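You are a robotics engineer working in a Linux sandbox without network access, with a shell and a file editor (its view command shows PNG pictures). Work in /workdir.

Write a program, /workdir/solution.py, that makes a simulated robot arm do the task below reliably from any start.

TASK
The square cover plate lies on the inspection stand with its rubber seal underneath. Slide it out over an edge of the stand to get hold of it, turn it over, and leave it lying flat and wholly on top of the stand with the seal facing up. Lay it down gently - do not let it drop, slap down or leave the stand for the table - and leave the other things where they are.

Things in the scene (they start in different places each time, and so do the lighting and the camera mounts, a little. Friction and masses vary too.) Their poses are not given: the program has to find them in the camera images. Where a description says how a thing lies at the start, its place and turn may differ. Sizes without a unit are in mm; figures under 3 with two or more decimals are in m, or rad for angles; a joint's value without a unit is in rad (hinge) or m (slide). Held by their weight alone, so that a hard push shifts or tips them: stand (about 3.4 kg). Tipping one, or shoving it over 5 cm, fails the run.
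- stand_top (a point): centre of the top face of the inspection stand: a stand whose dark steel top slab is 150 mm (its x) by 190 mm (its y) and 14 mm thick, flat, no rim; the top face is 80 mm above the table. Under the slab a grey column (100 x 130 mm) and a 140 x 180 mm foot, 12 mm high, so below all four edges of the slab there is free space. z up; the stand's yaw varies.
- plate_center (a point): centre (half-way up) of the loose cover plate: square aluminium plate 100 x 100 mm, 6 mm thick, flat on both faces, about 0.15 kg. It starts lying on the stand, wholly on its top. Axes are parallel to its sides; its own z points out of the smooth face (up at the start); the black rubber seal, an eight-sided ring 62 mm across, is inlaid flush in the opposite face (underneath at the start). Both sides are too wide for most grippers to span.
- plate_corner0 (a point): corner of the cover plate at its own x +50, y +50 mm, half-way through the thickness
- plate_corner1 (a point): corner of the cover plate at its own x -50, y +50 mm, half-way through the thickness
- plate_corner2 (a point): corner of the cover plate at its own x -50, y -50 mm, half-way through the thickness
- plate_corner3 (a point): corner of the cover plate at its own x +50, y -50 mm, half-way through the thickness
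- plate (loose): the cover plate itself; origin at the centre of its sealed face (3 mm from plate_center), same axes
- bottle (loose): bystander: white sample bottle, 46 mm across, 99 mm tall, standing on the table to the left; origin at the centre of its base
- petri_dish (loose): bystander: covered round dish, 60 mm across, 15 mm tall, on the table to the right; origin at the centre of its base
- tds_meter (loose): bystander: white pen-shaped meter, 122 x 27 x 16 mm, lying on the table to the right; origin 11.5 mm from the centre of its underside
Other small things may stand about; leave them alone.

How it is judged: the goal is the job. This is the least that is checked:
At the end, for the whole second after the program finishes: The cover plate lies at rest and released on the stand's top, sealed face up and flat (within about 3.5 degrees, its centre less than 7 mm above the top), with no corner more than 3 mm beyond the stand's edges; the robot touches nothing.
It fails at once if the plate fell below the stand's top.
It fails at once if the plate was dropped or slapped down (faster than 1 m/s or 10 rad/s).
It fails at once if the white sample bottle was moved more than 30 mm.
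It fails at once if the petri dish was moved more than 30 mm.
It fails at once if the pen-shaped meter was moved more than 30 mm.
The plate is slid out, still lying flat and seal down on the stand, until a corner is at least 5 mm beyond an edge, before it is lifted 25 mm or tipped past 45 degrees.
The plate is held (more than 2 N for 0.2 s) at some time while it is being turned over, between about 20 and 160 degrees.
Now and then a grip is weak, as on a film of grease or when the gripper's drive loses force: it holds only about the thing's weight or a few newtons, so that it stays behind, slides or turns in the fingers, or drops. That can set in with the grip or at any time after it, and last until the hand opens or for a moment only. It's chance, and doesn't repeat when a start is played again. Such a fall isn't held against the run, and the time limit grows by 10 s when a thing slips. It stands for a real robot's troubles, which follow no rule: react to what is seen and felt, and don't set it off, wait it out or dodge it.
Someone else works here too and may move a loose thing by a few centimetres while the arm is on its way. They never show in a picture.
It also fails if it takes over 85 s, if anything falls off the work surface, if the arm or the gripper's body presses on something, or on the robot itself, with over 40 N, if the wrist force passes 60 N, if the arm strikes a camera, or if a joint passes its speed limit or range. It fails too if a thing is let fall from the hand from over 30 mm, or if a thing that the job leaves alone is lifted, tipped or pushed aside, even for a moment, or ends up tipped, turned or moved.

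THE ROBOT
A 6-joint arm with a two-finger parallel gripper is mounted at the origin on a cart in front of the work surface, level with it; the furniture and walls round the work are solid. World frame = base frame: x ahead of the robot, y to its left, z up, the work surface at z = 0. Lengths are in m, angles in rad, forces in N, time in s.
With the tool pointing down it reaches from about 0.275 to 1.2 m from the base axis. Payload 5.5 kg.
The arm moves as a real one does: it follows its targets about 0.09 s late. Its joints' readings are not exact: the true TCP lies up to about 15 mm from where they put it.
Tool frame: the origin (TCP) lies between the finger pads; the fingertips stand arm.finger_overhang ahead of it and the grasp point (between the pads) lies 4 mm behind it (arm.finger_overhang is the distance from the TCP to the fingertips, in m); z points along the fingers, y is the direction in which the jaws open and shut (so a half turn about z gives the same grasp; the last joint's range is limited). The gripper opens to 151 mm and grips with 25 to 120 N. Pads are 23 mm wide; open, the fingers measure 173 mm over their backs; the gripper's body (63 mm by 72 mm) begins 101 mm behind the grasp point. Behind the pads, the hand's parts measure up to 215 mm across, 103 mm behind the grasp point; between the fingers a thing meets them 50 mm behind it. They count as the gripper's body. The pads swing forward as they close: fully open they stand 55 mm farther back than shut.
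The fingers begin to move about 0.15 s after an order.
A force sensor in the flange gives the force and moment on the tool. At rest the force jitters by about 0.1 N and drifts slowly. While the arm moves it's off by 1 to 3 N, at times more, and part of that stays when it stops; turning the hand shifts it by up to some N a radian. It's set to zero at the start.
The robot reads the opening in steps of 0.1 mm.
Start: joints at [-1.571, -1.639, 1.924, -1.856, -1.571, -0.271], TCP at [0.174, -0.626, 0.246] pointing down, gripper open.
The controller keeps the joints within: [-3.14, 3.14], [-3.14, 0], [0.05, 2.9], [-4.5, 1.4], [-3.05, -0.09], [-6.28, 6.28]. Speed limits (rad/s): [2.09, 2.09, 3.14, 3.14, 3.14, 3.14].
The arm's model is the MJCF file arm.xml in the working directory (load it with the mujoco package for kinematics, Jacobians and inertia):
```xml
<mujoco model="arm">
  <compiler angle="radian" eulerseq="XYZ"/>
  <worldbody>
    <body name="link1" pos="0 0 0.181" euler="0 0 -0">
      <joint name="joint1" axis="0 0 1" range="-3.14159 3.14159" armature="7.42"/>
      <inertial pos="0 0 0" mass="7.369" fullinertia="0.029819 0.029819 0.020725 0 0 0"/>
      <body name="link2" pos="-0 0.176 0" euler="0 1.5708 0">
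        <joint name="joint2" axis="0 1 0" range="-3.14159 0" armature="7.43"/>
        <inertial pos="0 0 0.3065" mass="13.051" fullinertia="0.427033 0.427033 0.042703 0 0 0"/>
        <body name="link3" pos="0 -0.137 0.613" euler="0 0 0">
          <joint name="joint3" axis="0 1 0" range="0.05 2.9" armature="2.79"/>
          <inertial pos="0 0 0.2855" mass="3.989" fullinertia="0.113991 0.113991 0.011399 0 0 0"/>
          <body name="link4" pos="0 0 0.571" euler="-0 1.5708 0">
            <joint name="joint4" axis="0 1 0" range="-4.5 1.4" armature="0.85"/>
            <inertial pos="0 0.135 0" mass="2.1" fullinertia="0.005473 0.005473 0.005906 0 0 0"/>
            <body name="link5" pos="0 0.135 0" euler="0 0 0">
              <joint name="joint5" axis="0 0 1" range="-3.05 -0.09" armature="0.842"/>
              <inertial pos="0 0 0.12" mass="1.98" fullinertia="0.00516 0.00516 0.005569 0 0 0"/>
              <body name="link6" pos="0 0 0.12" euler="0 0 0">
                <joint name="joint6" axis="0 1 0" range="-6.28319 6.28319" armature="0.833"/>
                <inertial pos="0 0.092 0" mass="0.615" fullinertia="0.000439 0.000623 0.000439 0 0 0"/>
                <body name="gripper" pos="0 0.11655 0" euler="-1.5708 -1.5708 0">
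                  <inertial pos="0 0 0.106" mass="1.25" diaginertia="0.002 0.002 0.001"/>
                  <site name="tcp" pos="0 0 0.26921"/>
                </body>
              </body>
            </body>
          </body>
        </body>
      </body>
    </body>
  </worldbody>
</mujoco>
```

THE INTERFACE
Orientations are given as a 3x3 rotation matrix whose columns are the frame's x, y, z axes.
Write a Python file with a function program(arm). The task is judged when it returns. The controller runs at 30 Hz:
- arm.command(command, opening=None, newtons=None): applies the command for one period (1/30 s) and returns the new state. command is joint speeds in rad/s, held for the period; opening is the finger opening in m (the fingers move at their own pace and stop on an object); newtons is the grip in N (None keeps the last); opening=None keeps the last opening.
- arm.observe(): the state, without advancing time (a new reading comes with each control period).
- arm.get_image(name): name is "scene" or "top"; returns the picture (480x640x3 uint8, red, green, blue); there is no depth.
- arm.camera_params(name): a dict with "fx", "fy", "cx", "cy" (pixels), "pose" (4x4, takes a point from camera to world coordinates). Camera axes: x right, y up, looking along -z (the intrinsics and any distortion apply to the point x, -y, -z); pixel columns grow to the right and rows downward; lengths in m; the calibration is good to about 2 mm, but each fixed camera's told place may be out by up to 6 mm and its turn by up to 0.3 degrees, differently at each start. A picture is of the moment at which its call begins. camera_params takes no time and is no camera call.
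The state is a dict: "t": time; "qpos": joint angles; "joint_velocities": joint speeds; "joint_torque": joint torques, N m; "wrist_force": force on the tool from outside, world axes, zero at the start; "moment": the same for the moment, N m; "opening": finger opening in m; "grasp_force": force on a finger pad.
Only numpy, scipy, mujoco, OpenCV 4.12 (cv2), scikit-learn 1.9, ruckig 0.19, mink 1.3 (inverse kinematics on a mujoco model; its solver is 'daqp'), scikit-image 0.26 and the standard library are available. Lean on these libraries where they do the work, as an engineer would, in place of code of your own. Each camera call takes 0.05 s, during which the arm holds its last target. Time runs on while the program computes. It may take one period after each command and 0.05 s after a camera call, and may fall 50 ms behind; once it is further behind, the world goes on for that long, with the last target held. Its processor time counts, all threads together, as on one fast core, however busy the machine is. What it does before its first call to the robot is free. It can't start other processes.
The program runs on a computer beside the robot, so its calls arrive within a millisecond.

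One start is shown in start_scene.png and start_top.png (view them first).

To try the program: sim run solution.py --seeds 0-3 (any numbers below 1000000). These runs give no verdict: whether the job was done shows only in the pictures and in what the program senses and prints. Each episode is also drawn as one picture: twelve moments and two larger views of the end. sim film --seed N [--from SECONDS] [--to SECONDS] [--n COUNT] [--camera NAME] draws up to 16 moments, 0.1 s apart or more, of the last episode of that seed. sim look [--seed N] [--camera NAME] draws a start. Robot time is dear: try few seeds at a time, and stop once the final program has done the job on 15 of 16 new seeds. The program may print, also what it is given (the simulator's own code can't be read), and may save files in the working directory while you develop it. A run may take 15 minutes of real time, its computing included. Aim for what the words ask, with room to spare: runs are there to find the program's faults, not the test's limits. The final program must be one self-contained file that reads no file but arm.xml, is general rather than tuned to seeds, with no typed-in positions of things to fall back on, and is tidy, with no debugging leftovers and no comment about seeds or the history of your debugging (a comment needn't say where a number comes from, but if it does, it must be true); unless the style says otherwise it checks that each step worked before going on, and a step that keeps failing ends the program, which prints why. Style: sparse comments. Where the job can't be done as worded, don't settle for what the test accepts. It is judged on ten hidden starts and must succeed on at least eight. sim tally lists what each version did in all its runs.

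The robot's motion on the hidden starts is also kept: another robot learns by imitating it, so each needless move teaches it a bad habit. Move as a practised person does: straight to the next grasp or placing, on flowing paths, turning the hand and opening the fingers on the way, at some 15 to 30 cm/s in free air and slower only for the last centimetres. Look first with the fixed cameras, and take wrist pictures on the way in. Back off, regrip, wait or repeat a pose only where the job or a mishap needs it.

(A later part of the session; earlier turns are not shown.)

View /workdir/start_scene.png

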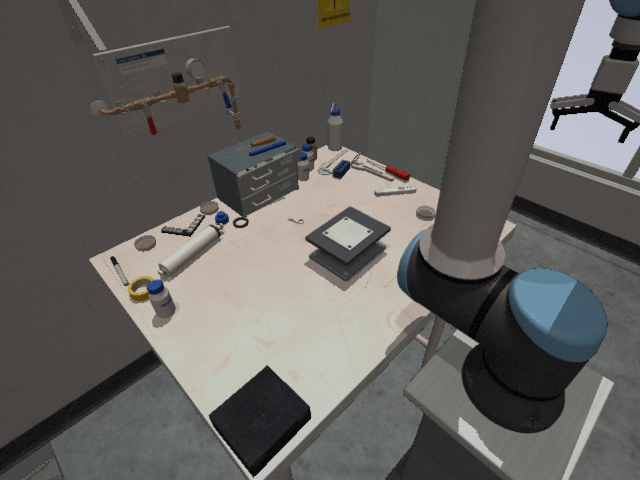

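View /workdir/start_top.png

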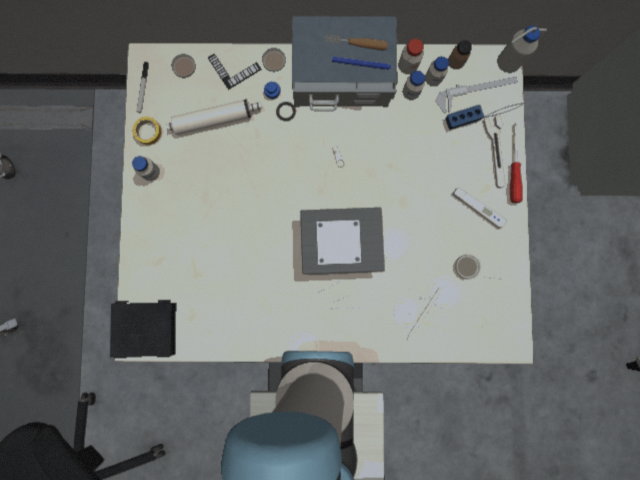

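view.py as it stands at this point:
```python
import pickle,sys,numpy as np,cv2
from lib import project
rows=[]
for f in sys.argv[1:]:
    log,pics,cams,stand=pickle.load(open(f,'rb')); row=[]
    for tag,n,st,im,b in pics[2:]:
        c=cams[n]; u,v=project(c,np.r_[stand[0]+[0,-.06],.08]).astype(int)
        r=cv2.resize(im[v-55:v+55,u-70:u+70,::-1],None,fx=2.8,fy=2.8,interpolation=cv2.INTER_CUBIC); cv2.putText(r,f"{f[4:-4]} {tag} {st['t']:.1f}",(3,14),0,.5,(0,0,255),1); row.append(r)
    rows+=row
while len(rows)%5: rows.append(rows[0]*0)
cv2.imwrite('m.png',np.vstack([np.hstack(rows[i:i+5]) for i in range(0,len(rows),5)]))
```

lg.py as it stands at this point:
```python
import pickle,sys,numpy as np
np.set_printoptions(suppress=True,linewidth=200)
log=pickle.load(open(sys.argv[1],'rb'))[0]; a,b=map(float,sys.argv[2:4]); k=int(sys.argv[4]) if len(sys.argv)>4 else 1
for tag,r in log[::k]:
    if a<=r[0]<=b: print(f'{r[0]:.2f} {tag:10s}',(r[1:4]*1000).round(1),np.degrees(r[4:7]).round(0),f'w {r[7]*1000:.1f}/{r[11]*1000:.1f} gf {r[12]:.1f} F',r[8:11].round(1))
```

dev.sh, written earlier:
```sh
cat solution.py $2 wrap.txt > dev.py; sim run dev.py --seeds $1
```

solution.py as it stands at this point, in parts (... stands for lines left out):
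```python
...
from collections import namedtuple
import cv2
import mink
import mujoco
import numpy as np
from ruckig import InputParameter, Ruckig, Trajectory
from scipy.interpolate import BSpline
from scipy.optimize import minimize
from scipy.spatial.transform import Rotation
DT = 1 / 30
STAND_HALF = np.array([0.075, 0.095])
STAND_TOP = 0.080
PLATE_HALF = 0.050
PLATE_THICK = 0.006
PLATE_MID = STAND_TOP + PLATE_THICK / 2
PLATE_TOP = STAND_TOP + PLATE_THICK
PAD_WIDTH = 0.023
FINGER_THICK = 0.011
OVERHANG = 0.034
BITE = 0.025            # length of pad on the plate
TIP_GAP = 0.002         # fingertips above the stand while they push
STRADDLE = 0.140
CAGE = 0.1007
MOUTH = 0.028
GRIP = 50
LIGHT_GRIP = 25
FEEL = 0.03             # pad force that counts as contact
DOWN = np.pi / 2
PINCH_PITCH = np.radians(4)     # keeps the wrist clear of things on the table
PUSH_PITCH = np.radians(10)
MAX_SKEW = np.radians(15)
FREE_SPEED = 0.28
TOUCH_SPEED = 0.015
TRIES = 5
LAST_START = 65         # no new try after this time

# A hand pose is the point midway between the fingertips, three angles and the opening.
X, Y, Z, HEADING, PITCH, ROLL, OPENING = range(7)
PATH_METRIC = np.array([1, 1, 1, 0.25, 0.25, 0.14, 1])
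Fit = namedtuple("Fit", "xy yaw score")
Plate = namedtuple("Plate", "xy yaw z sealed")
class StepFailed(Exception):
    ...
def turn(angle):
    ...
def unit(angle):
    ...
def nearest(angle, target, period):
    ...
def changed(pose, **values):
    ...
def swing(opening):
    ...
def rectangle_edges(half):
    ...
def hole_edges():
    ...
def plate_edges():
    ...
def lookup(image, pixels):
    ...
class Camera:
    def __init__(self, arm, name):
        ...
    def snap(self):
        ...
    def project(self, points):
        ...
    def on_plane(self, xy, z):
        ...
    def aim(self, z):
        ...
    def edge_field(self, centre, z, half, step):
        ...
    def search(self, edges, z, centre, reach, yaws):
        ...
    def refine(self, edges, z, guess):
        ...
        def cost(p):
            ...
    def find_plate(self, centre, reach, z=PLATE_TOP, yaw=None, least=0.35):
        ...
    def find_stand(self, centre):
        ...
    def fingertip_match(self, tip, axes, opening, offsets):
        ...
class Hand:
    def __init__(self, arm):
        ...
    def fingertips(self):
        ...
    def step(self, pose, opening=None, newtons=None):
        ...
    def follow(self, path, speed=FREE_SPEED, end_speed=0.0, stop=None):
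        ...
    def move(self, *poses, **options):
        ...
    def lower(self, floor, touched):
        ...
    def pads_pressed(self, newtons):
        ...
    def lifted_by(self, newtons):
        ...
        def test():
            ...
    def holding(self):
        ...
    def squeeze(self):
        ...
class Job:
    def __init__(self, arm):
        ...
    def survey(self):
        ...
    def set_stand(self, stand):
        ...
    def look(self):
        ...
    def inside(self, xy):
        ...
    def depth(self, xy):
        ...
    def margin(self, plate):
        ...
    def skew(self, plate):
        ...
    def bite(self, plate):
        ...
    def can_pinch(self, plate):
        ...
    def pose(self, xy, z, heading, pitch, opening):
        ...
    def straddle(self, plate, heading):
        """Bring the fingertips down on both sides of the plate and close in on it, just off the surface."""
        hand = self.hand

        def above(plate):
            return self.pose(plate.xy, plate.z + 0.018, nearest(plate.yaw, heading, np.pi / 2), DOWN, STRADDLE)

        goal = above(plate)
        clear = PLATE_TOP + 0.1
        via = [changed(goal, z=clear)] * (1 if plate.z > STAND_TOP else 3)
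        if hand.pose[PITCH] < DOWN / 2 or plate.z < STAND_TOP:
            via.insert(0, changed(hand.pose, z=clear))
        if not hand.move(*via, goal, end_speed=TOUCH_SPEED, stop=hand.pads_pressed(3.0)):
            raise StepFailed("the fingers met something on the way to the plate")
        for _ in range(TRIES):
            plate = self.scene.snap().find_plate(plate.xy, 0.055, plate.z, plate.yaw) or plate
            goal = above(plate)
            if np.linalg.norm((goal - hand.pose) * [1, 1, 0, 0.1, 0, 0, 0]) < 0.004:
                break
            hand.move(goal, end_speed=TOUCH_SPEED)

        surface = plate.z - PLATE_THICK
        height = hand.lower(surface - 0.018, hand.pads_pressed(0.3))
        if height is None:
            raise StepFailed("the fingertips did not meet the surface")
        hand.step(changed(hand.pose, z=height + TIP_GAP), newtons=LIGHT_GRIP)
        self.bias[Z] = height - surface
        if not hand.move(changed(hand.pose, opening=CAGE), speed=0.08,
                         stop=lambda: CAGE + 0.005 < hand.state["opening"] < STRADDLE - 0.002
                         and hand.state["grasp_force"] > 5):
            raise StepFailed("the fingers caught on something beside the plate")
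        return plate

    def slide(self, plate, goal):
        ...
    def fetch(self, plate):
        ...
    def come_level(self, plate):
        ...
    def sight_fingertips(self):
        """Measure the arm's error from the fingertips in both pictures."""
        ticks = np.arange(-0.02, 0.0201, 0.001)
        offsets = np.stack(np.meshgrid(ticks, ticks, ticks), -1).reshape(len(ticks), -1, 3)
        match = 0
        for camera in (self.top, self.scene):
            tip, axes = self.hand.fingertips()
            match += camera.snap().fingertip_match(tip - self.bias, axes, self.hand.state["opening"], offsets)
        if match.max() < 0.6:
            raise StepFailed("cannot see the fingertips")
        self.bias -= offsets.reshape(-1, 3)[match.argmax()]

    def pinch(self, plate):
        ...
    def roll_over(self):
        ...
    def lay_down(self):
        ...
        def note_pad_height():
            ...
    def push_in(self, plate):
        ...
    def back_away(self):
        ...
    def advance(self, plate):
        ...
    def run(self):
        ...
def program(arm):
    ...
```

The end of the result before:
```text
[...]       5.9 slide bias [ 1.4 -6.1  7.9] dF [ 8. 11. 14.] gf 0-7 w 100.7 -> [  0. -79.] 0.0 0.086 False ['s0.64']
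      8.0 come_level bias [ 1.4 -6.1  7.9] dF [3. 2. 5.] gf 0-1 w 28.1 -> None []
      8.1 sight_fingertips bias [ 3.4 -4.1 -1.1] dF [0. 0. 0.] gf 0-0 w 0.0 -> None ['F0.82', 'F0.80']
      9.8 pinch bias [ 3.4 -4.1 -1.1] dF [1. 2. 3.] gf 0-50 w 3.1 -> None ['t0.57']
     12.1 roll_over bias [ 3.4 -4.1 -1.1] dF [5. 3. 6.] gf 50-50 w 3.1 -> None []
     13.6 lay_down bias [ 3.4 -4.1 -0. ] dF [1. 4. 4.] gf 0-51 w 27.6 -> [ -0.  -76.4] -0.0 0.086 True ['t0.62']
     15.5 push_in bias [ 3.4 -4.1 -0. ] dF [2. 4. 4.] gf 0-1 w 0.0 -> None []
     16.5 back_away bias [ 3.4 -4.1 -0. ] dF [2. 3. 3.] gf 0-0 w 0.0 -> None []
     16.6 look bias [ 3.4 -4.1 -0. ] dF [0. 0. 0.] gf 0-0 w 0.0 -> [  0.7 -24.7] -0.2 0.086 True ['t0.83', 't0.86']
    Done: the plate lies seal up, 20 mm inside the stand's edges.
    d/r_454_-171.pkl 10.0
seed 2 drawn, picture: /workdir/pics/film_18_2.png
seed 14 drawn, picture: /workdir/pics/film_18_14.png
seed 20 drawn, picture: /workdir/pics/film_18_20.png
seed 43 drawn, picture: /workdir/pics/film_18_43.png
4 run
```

```bash
cd /workdir; python view.py d/r_*; python lg.py d/r_487_66.pkl 4.9 5.3; sim film --seed 43 --from 5.5 --to 16.5 --n 16
```

View /workdir/m.png

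View /workdir/pics/film_18_14.png

```text
4.90 straddle   [483.7  75.9  89. ] [  85.   90. -180.] w 140.0/139.9 gf 0.0 F [-0.2  2.2  0.2]
4.93 straddle   [483.7  75.9  88.5] [  85.   90. -180.] w 140.0/139.9 gf 0.0 F [-0.3  2.1  0.3]
4.97 straddle   [483.7  75.9  88. ] [  85.   90. -180.] w 140.0/139.9 gf 0.0 F [-0.3  2.   0.3]
5.00 straddle   [483.7  75.9  87.5] [  85.   90. -180.] w 140.0/139.9 gf 0.0 F [-0.3  2.4 -0.4]
5.03 straddle   [483.7  75.9  87. ] [  85.   90. -180.] w 140.0/139.9 gf 0.0 F [-0.7  2.5 -0.3]
5.07 straddle   [483.7  75.9  86.5] [  85.   90. -180.] w 140.0/139.9 gf 0.0 F [-0.5  2.1  0. ]
5.10 straddle   [483.7  75.9  86. ] [  85.   90. -180.] w 140.0/139.9 gf 0.1 F [ 0.1  2.  -0.1]
5.13 straddle   [483.7  75.9  85.5] [  85.   90. -180.] w 140.0/140.1 gf 13.0 F [-13.9   4.6  26.1]
5.17 straddle   [483.7  75.9  89. ] [  85.   90. -180.] w 140.0/140.1 gf 19.6 F [-21.7   5.9  38.5]
5.20 straddle   [483.7  75.9  89. ] [  85.   90. -180.] w 140.0/140.1 gf 0.4 F [-0.8  2.7 -0.3]
5.23 straddle   [483.7  75.9  89. ] [  85.   90. -180.] w 139.8/139.9 gf 0.0 F [-0.4  2.3  0.2]
5.27 straddle   [483.7  75.9  89. ] [  85.   90. -180.] w 139.4/139.9 gf 0.0 F [-0.1  2.1  0.3]
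5.30 straddle   [483.7  75.9  89. ] [  85.   90. -180.] w 138.6/139.9 gf 0.0 F [-0.4  2.5 -0.3]
picture: /workdir/pics/part_0_43.png
```

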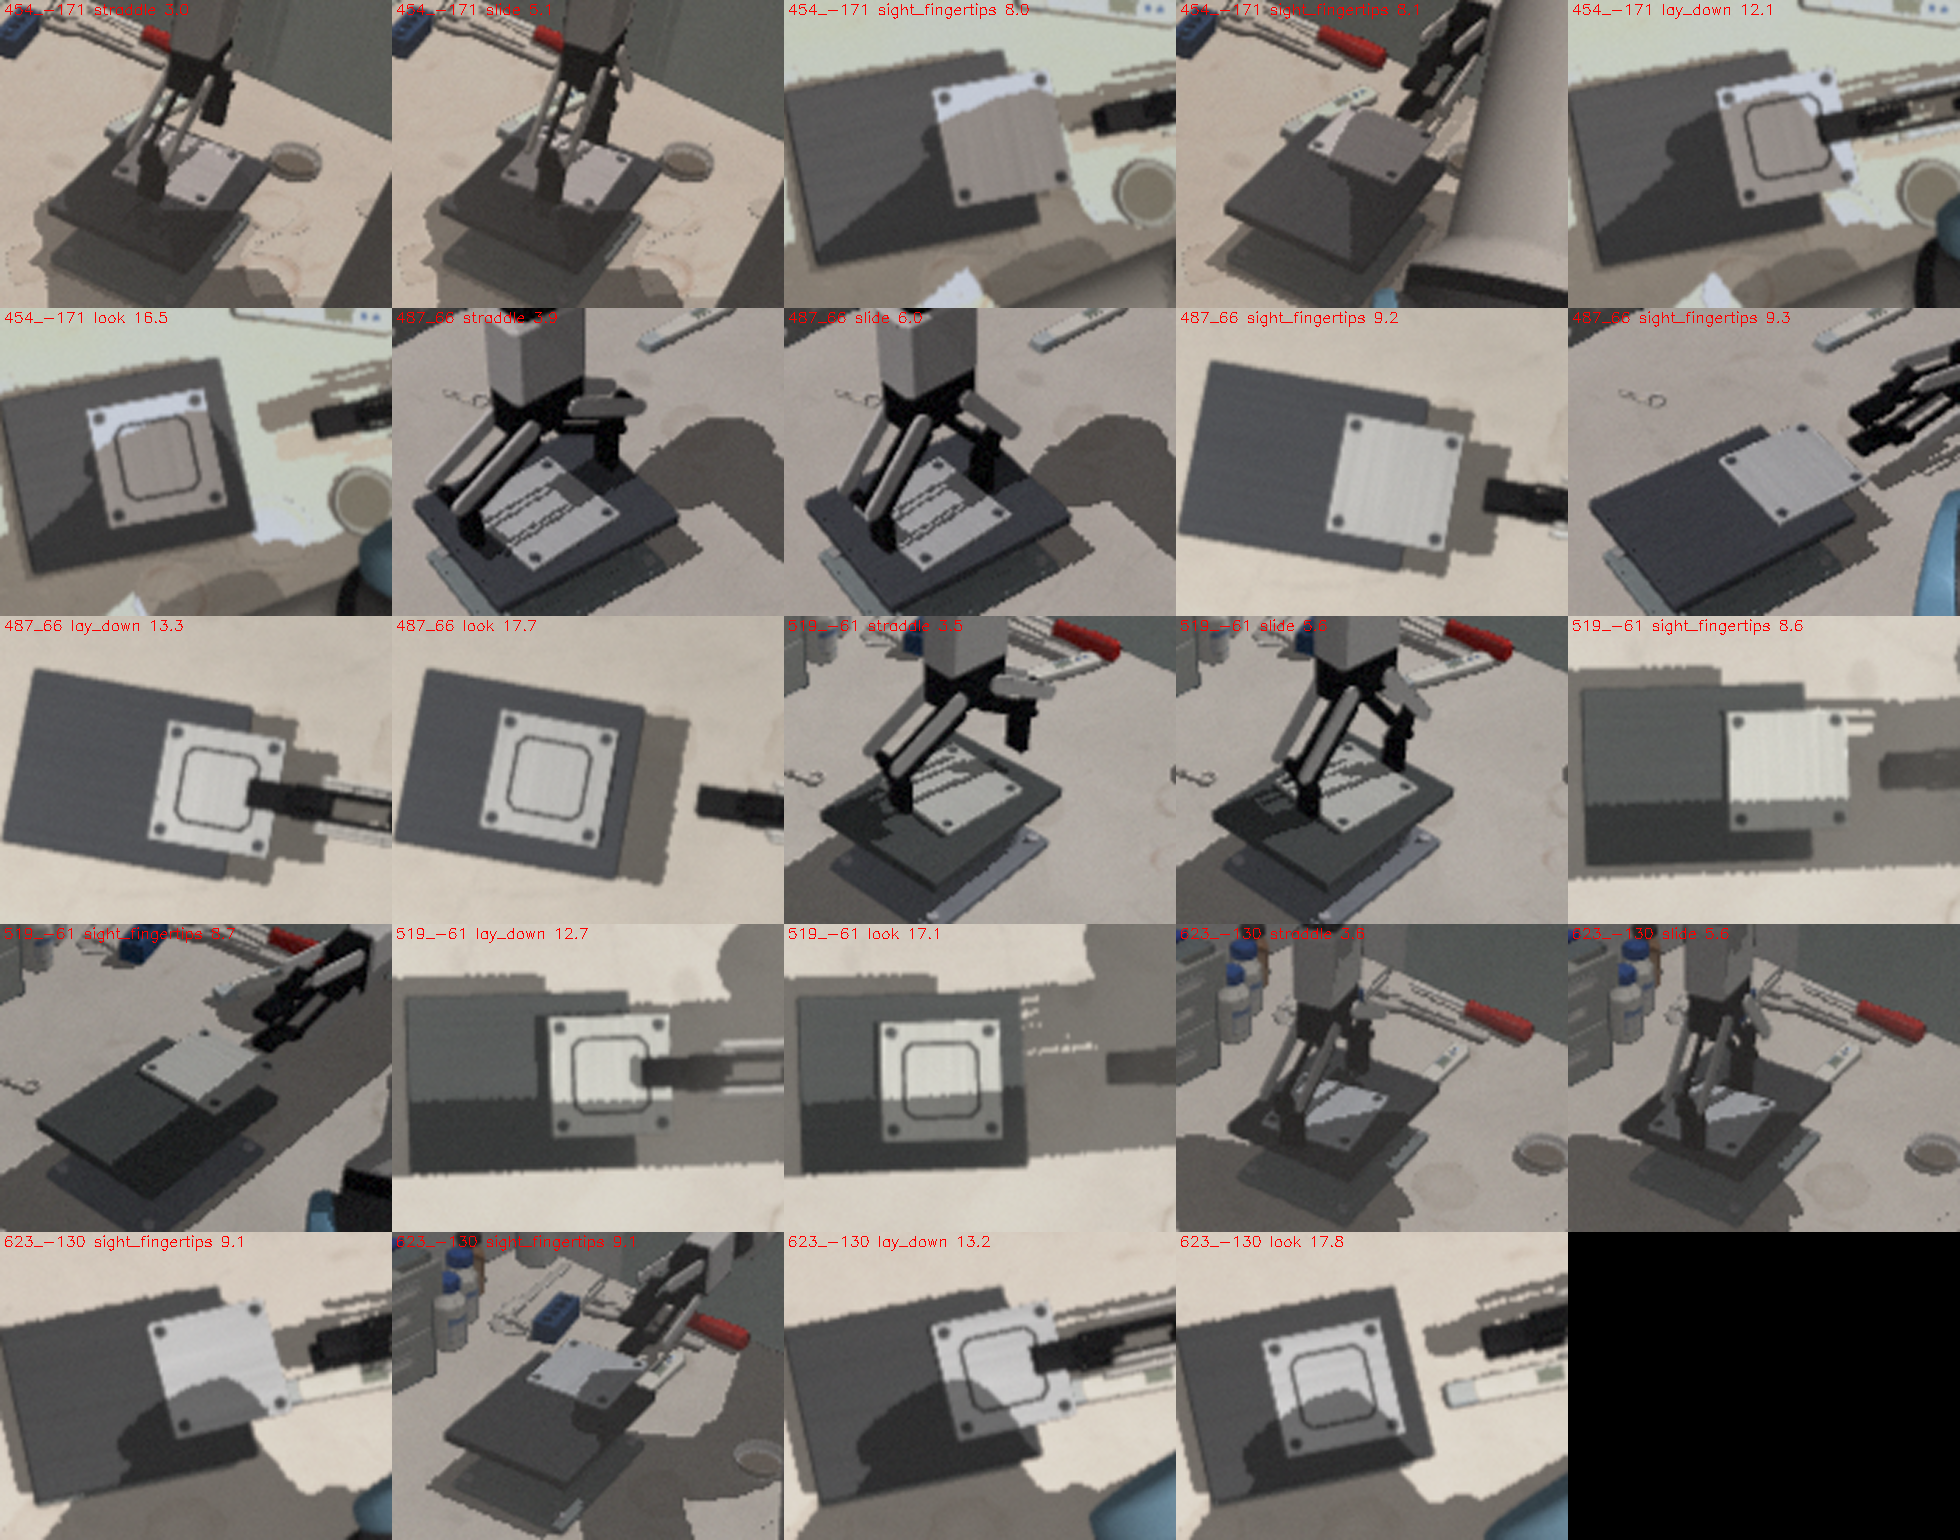

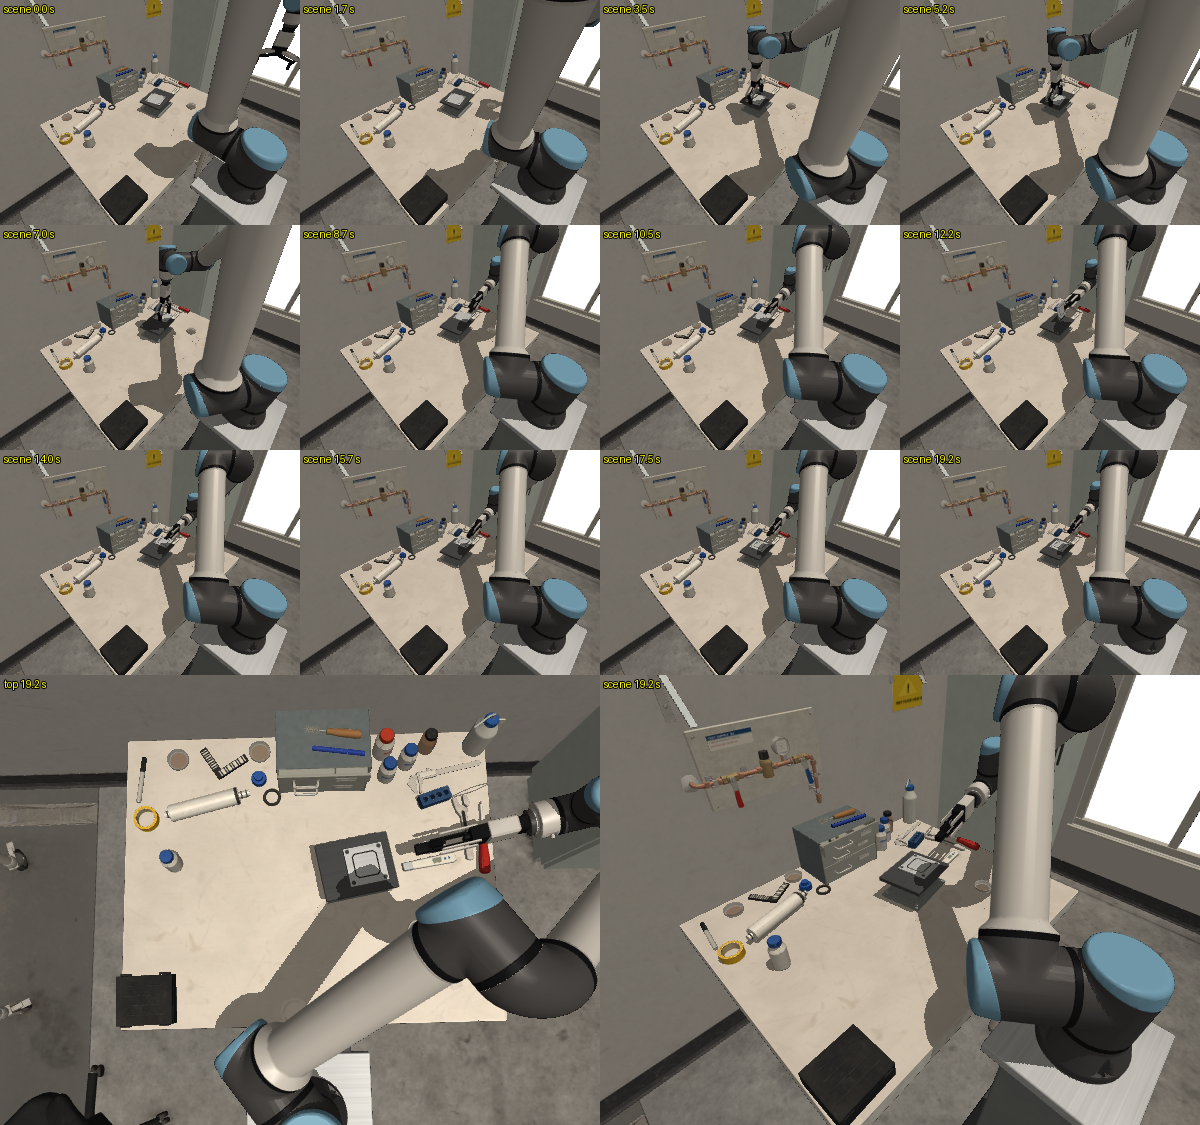

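```bash
cd /workdir; sed -i 's/TOUCH_SPEED = 0.015/TOUCH_SPEED = 0.012/; s/hand.pads_pressed(0.3))/hand.pads_pressed(FEEL))/; s/match.max() < 0.6/match.max() < 0.45/' solution.py; rm d/r_*; sh dev.sh 100-107 | grep -v -e 'back_away' -e come_level -e drawn -e printed
```

```text
seed 100: ran (19.33 s, 0.3 s of it while the program computed)
  peaks (forces smoothed over 0.04 s; joint_speed as a share of its limit): {'wrist_N': 6.69, 'joint_speed': 0.62}
      0.3 survey bias [0. 0. 0.] dF [0. 0. 0.] gf 0-0 w 0.0 -> [ -3.4 -12.6] 13.2 0.086 False ['t0.85', 't0.86', 's0.84']
      6.0 straddle bias [0.  0.  8.2] dF [ 7.  9. 13.] gf 0-6 w 101.0 -> [ -4.6 -12.9] 12.9 0.086 False ['s0.60']
      7.2 slide bias [-0.7  1.8  8.2] dF [ 7.  9. 13.] gf 0-6 w 100.7 -> [ -0. -79.] 0.0 0.086 False ['s0.61']
      9.3 sight_fingertips bias [7.3 7.8 0.2] dF [0. 0. 0.] gf 0-0 w 0.0 -> None ['F0.58', 'F1.24']
     11.1 pinch bias [7.3 7.8 0.2] dF [1. 2. 3.] gf 0-51 w 3.1 -> None ['t0.70']
     13.3 roll_over bias [7.3 7.8 0.2] dF [9. 4. 4.] gf 51-51 w 3.1 -> None []
     15.0 lay_down bias [7.3 7.8 0.3] dF [2. 2. 2.] gf 0-51 w 27.6 -> [ -0.  -76.3] 0.0 0.086 True ['t0.74']
     16.9 push_in bias [7.3 7.8 0.3] dF [2. 4. 4.] gf 0-1 w 0.0 -> None []
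     18.0 look bias [7.3 7.8 0.3] dF [0. 0. 0.] gf 0-0 w 0.0 -> [ -0.8 -23.6] -0.4 0.086 True ['t0.88', 't0.87']
    Done: the plate lies seal up, 21 mm inside the stand's edges.
    d/r_556_-18.pkl 9.0
seed 101: ran (20.02 s, 0.29 s of it while the program computed)
  peaks (forces smoothed over 0.04 s; joint_speed as a share of its limit): {'wrist_N': 7.14, 'joint_speed': 0.62}
      0.3 survey bias [0. 0. 0.] dF [0. 0. 0.] gf 0-0 w 0.0 -> [-9.5 12.3] 6.6 0.086 False ['t0.88', 't0.84', 's0.88']
      6.4 straddle bias [0.  0.  7.8] dF [ 8.  7. 13.] gf 0-6 w 101.0 -> [-10.3  11.7] 6.4 0.086 False ['s0.48']
      7.6 slide bias [ 0.  -0.1  7.8] dF [ 8.  7. 13.] gf 0-6 w 100.7 -> [ -0. -79.] 0.0 0.086 False ['s0.57']
      9.8 sight_fingertips bias [ 4.  -2.1 -1.2] dF [0. 0. 0.] gf 0-0 w 0.0 -> None ['F0.90', 'F1.32']
     11.5 pinch bias [ 4.  -2.1 -1.2] dF [2. 3. 2.] gf 0-50 w 2.9 -> None ['t0.75']
     13.8 roll_over bias [ 4.  -2.1 -1.2] dF [11.  3.  8.] gf 11-51 w 2.9 -> None []
     15.7 lay_down bias [ 4.  -2.1  0.8] dF [2. 2. 3.] gf 0-51 w 27.7 -> [ -0. -77.] -0.0 0.086 True ['t0.72']
     17.6 push_in bias [ 4.  -2.1  0.8] dF [2. 2. 2.] gf 0-0 w 0.0 -> None []
     18.7 look bias [ 4.  -2.1  0.8] dF [0. 0. 0.] gf 0-0 w 0.0 -> [ -1.4 -25.7] 0.1 0.086 True ['t0.86', 't0.90']
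    Done: the plate lies seal up, 19 mm inside the stand's edges.
    d/r_587_87.pkl 2.0
seed 102: ran (19.74 s, 0.31 s of it while the program computed)
  peaks (forces smoothed over 0.04 s; joint_speed as a share of its limit): {'wrist_N': 13.33, 'joint_speed': 0.62}
      0.3 survey bias [0. 0. 0.] dF [0. 0. 0.] gf 0-0 w 0.0 -> [  1.9 -21.1] -9.4 0.086 False ['t0.87', 't0.79', 's0.84']
      6.2 straddle bias [0.  0.  7.6] dF [10.  6. 21.] gf 0-10 w 101.0 -> [  0.8 -20.5] -9.3 0.086 False ['s0.69']
      7.2 slide bias [-0.5 -4.   7.6] dF [10.  6. 21.] gf 0-10 w 100.7 -> [ -0. -79.] 0.0 0.086 False ['s0.56']
      9.4 sight_fingertips bias [-3.5 -5.   1.6] dF [0. 0. 0.] gf 0-0 w 0.0 -> None ['F0.68', 'F1.19']
     11.1 pinch bias [-3.5 -5.   1.6] dF [1. 2. 2.] gf 0-51 w 3.1 -> None ['t0.80']
     13.4 roll_over bias [-3.5 -5.   1.6] dF [3. 3. 4.] gf 18-51 w 2.9 -> None []
     15.4 lay_down bias [-3.5 -5.   0.3] dF [1. 1. 2.] gf 0-51 w 27.6 -> [ -0.  -76.8] 0.0 0.086 True ['t0.78']
     17.4 push_in bias [-3.5 -5.   0.3] dF [2. 4. 2.] gf 0-1 w 0.0 -> None []
     18.4 look bias [-3.5 -5.   0.3] dF [0. 0. 0.] gf 0-0 w 0.0 -> [ -1.7 -23.7] -0.3 0.086 True ['t0.81', 't0.88']
    Done: the plate lies seal up, 21 mm inside the stand's edges.
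    d/r_582_22.pkl 2.0
seed 103: ran (18.78 s, 0.28 s of it while the program computed)
  peaks (forces smoothed over 0.04 s; joint_speed as a share of its limit): {'wrist_N': 13.69, 'joint_speed': 0.62}
      0.3 survey bias [0. 0. 0.] dF [0. 0. 0.] gf 0-0 w 0.0 -> [  1.3 -29.3] -7.9 0.086 False ['t0.87', 't0.87', 's0.82']
      5.8 straddle bias [0.  0.  7.9] dF [11. 10. 20.] gf 0-9 w 101.0 -> [  0.1 -28.2] -7.4 0.086 False ['s0.45']
      6.8 slide bias [  0.6 -13.6   7.9] dF [11. 10. 20.] gf 0-9 w 100.7 -> [ -0. -79.] 0.0 0.086 False ['s0.59']
      9.0 sight_fingertips bias [  4.6 -12.6  -1.1] dF [0. 0. 0.] gf 0-0 w 0.0 -> None ['F0.84', 'F1.26']
     10.7 pinch bias [  4.6 -12.6  -1.1] dF [2. 3. 2.] gf 0-51 w 3.1 -> None ['t0.73']
     13.0 roll_over bias [  4.6 -12.6  -1.1] dF [6. 3. 6.] gf 51-51 w 3.1 -> None []
     14.6 lay_down bias [  4.6 -12.6   0.5] dF [1. 2. 3.] gf 0-51 w 27.7 -> [  0.  -76.1] 0.0 0.086 True ['t0.72']
     16.5 push_in bias [  4.6 -12.6   0.5] dF [2. 3. 4.] gf 0-1 w 0.0 -> None []
     17.5 look bias [  4.6 -12.6   0.5] dF [0. 0. 0.] gf 0-0 w 0.0 -> [  0.2 -24.3] -0.4 0.086 True ['t0.88', 't0.89']
    Done: the plate lies seal up, 20 mm inside the stand's edges.
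    d/r_559_-79.pkl 10.0
seed 104: ran (19.57 s, 0.28 s of it while the program computed)
  peaks (forces smoothed over 0.04 s; joint_speed as a share of its limit): {'wrist_N': 15.25, 'joint_speed': 0.62}
      0.3 survey bias [0. 0. 0.] dF [0. 0. 0.] gf 0-0 w 0.0 -> [ 0.2 11.9] -2.0 0.086 False ['t0.88', 't0.87', 's0.84']
      6.4 straddle bias [0.  0.  7.6] dF [13.  6. 22.] gf 0-10 w 101.0 -> [-1.5 12.5] -1.6 0.086 False ['s0.63']
      7.6 slide bias [0.5 2.4 7.6] dF [13.  7. 22.] gf 0-10 w 100.7 -> [ -0. -79.] 0.0 0.086 False ['s0.55']
      9.8 sight_fingertips bias [10.5 -3.6 -1.4] dF [0. 0. 0.] gf 0-0 w 0.0 -> None ['F0.82', 'F1.25']
     11.4 pinch bias [10.5 -3.6 -1.4] dF [3. 3. 3.] gf 0-51 w 3.1 -> None ['t0.80']
     13.7 roll_over bias [10.5 -3.6 -1.4] dF [4. 3. 4.] gf 50-51 w 3.1 -> None []
     15.3 lay_down bias [10.5 -3.6 -0.4] dF [2. 3. 4.] gf 0-51 w 27.6 -> [  0.  -76.3] 0.0 0.086 True ['t0.77']
     17.2 push_in bias [10.5 -3.6 -0.4] dF [2. 4. 4.] gf 0-1 w -0.0 -> None []
     18.3 look bias [10.5 -3.6 -0.4] dF [0. 0. 0.] gf 0-0 w 0.0 -> [ -0.8 -25. ] -0.4 0.086 True ['t0.88', 't0.89']
    Done: the plate lies seal up, 20 mm inside the stand's edges.
    d/r_567_86.pkl -11.0
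seed 105: ran (19.04 s, 0.28 s of it while the program computed)
  peaks (forces smoothed over 0.04 s; joint_speed as a share of its limit): {'wrist_N': 13.67, 'joint_speed': 0.62}
      0.3 survey bias [0. 0. 0.] dF [0. 0. 0.] gf 0-0 w 0.0 -> [ -1.6 -16.5] 1.1 0.086 False ['t0.86', 't0.87', 's0.84']
      6.1 straddle bias [0.  0.  7.5] dF [15.  9. 21.] gf 0-10 w 101.0 -> [ -2.9 -16.5] 1.8 0.086 False ['s0.57']
      7.1 slide bias [ 0.2 -9.5  7.5] dF [15.  9. 21.] gf 0-10 w 100.7 -> [  0. -79.] 0.0 0.086 False ['s0.55']
      9.3 sight_fingertips bias [  0.2 -11.5  -2.5] dF [0. 0. 0.] gf 0-0 w 0.0 -> None ['F0.80', 'F1.00']
     11.0 pinch bias [  0.2 -11.5  -2.5] dF [1. 2. 4.] gf 0-51 w 3.1 -> None ['t0.76']
     13.3 roll_over bias [  0.2 -11.5  -2.5] dF [11.  3.  8.] gf 51-51 w 3.1 -> None []
     14.8 lay_down bias [  0.2 -11.5   0.3] dF [1. 3. 4.] gf 0-51 w 27.7 -> [  0.  -76.3] -0.0 0.086 True ['t0.75']
     16.7 push_in bias [  0.2 -11.5   0.3] dF [1. 4. 3.] gf 0-1 w 0.0 -> None []
     17.7 look bias [  0.2 -11.5   0.3] dF [0. 0. 0.] gf 0-0 w 0.0 -> [ -0.3 -25.2] -0.1 0.086 True ['t0.88', 't0.87']
    Done: the plate lies seal up, 20 mm inside the stand's edges.
    d/r_533_29.pkl -0.0
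seed 106: ran (19.19 s, 0.29 s of it while the program computed)
  peaks (forces smoothed over 0.04 s; joint_speed as a share of its limit): {'wrist_N': 11.61, 'joint_speed': 0.62}
      0.3 survey bias [0. 0. 0.] dF [0. 0. 0.] gf 0-0 w 0.0 -> [ 1.5 -5.6] 1.8 0.086 False ['t0.87', 't0.83', 's0.82']
      6.2 straddle bias [0.  0.  7.9] dF [12.  5. 18.] gf 0-9 w 101.0 -> [ 1.2 -5.9] 1.4 0.086 False ['s0.53']
      7.2 slide bias [-0.1  0.7  7.9] dF [12.  5. 18.] gf 0-9 w 100.7 -> [  0. -79.] 0.0 0.086 False ['s0.54']
      9.4 sight_fingertips bias [ 7.9  2.7 -2.1] dF [0. 0. 0.] gf 0-0 w 0.0 -> None ['F0.83', 'F0.98']
     11.1 pinch bias [ 7.9  2.7 -2.1] dF [2. 2. 2.] gf 0-51 w 2.9 -> None ['t0.82']
     13.4 roll_over bias [ 7.9  2.7 -2.1] dF [8. 3. 6.] gf 50-51 w 2.9 -> None []
     14.9 lay_down bias [7.9 2.7 0.3] dF [1. 3. 2.] gf 0-51 w 27.7 -> [ -0. -76.] 0.0 0.086 True ['t0.78']
     16.8 push_in bias [7.9 2.7 0.3] dF [2. 4. 4.] gf 0-1 w 0.0 -> None []
     17.9 look bias [7.9 2.7 0.3] dF [0. 0. 0.] gf 0-0 w 0.0 -> [ -0.5 -24.5] -0.5 0.086 True ['t0.85', 't0.89']
    Done: the plate lies seal up, 20 mm inside the stand's edges.
    d/r_583_28.pkl 9.0
seed 107: ran (19.44 s, 0.28 s of it while the program computed)
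  peaks (forces smoothed over 0.04 s; joint_speed as a share of its limit): {'wrist_N': 10.81, 'joint_speed': 0.62}
      0.3 survey bias [0. 0. 0.] dF [0. 0. 0.] gf 0-0 w 0.0 -> [  1.  -24.5] 13.8 0.086 False ['t0.87', 't0.86', 's0.85']
      6.4 straddle bias [0. 0. 7.] dF [ 9.  9. 18.] gf 0-8 w 101.0 -> [ -0.6 -24.9] 13.0 0.086 False ['s0.59']
      7.5 slide bias [-0.6  1.5  7. ] dF [ 9.  9. 18.] gf 0-8 w 100.7 -> [ -0. -79.] 0.0 0.086 False ['s0.68']
      9.7 sight_fingertips bias [ 4.4  3.5 -1. ] dF [0. 0. 0.] gf 0-0 w 0.0 -> None ['F0.97', 'F1.28']
     11.4 pinch bias [ 4.4  3.5 -1. ] dF [2. 2. 2.] gf 0-51 w 3.1 -> None ['t0.72']
     13.7 roll_over bias [ 4.4  3.5 -1. ] dF [8. 4. 5.] gf 51-51 w 3.1 -> None []
     15.1 lay_down bias [4.4 3.5 1.1] dF [1. 2. 2.] gf 0-51 w 27.7 -> [ -0.  -76.3] 0.0 0.086 True ['t0.73']
     17.1 push_in bias [4.4 3.5 1.1] dF [2. 4. 4.] gf 0-1 w 0.0 -> None []
     18.1 look bias [4.4 3.5 1.1] dF [0. 0. 0.] gf 0-0 w 0.0 -> [ -0.1 -25. ] -0.3 0.086 True ['t0.88', 't0.88']
    Done: the plate lies seal up, 20 mm inside the stand's edges.
    d/r_617_83.pkl 7.0
8 run
```

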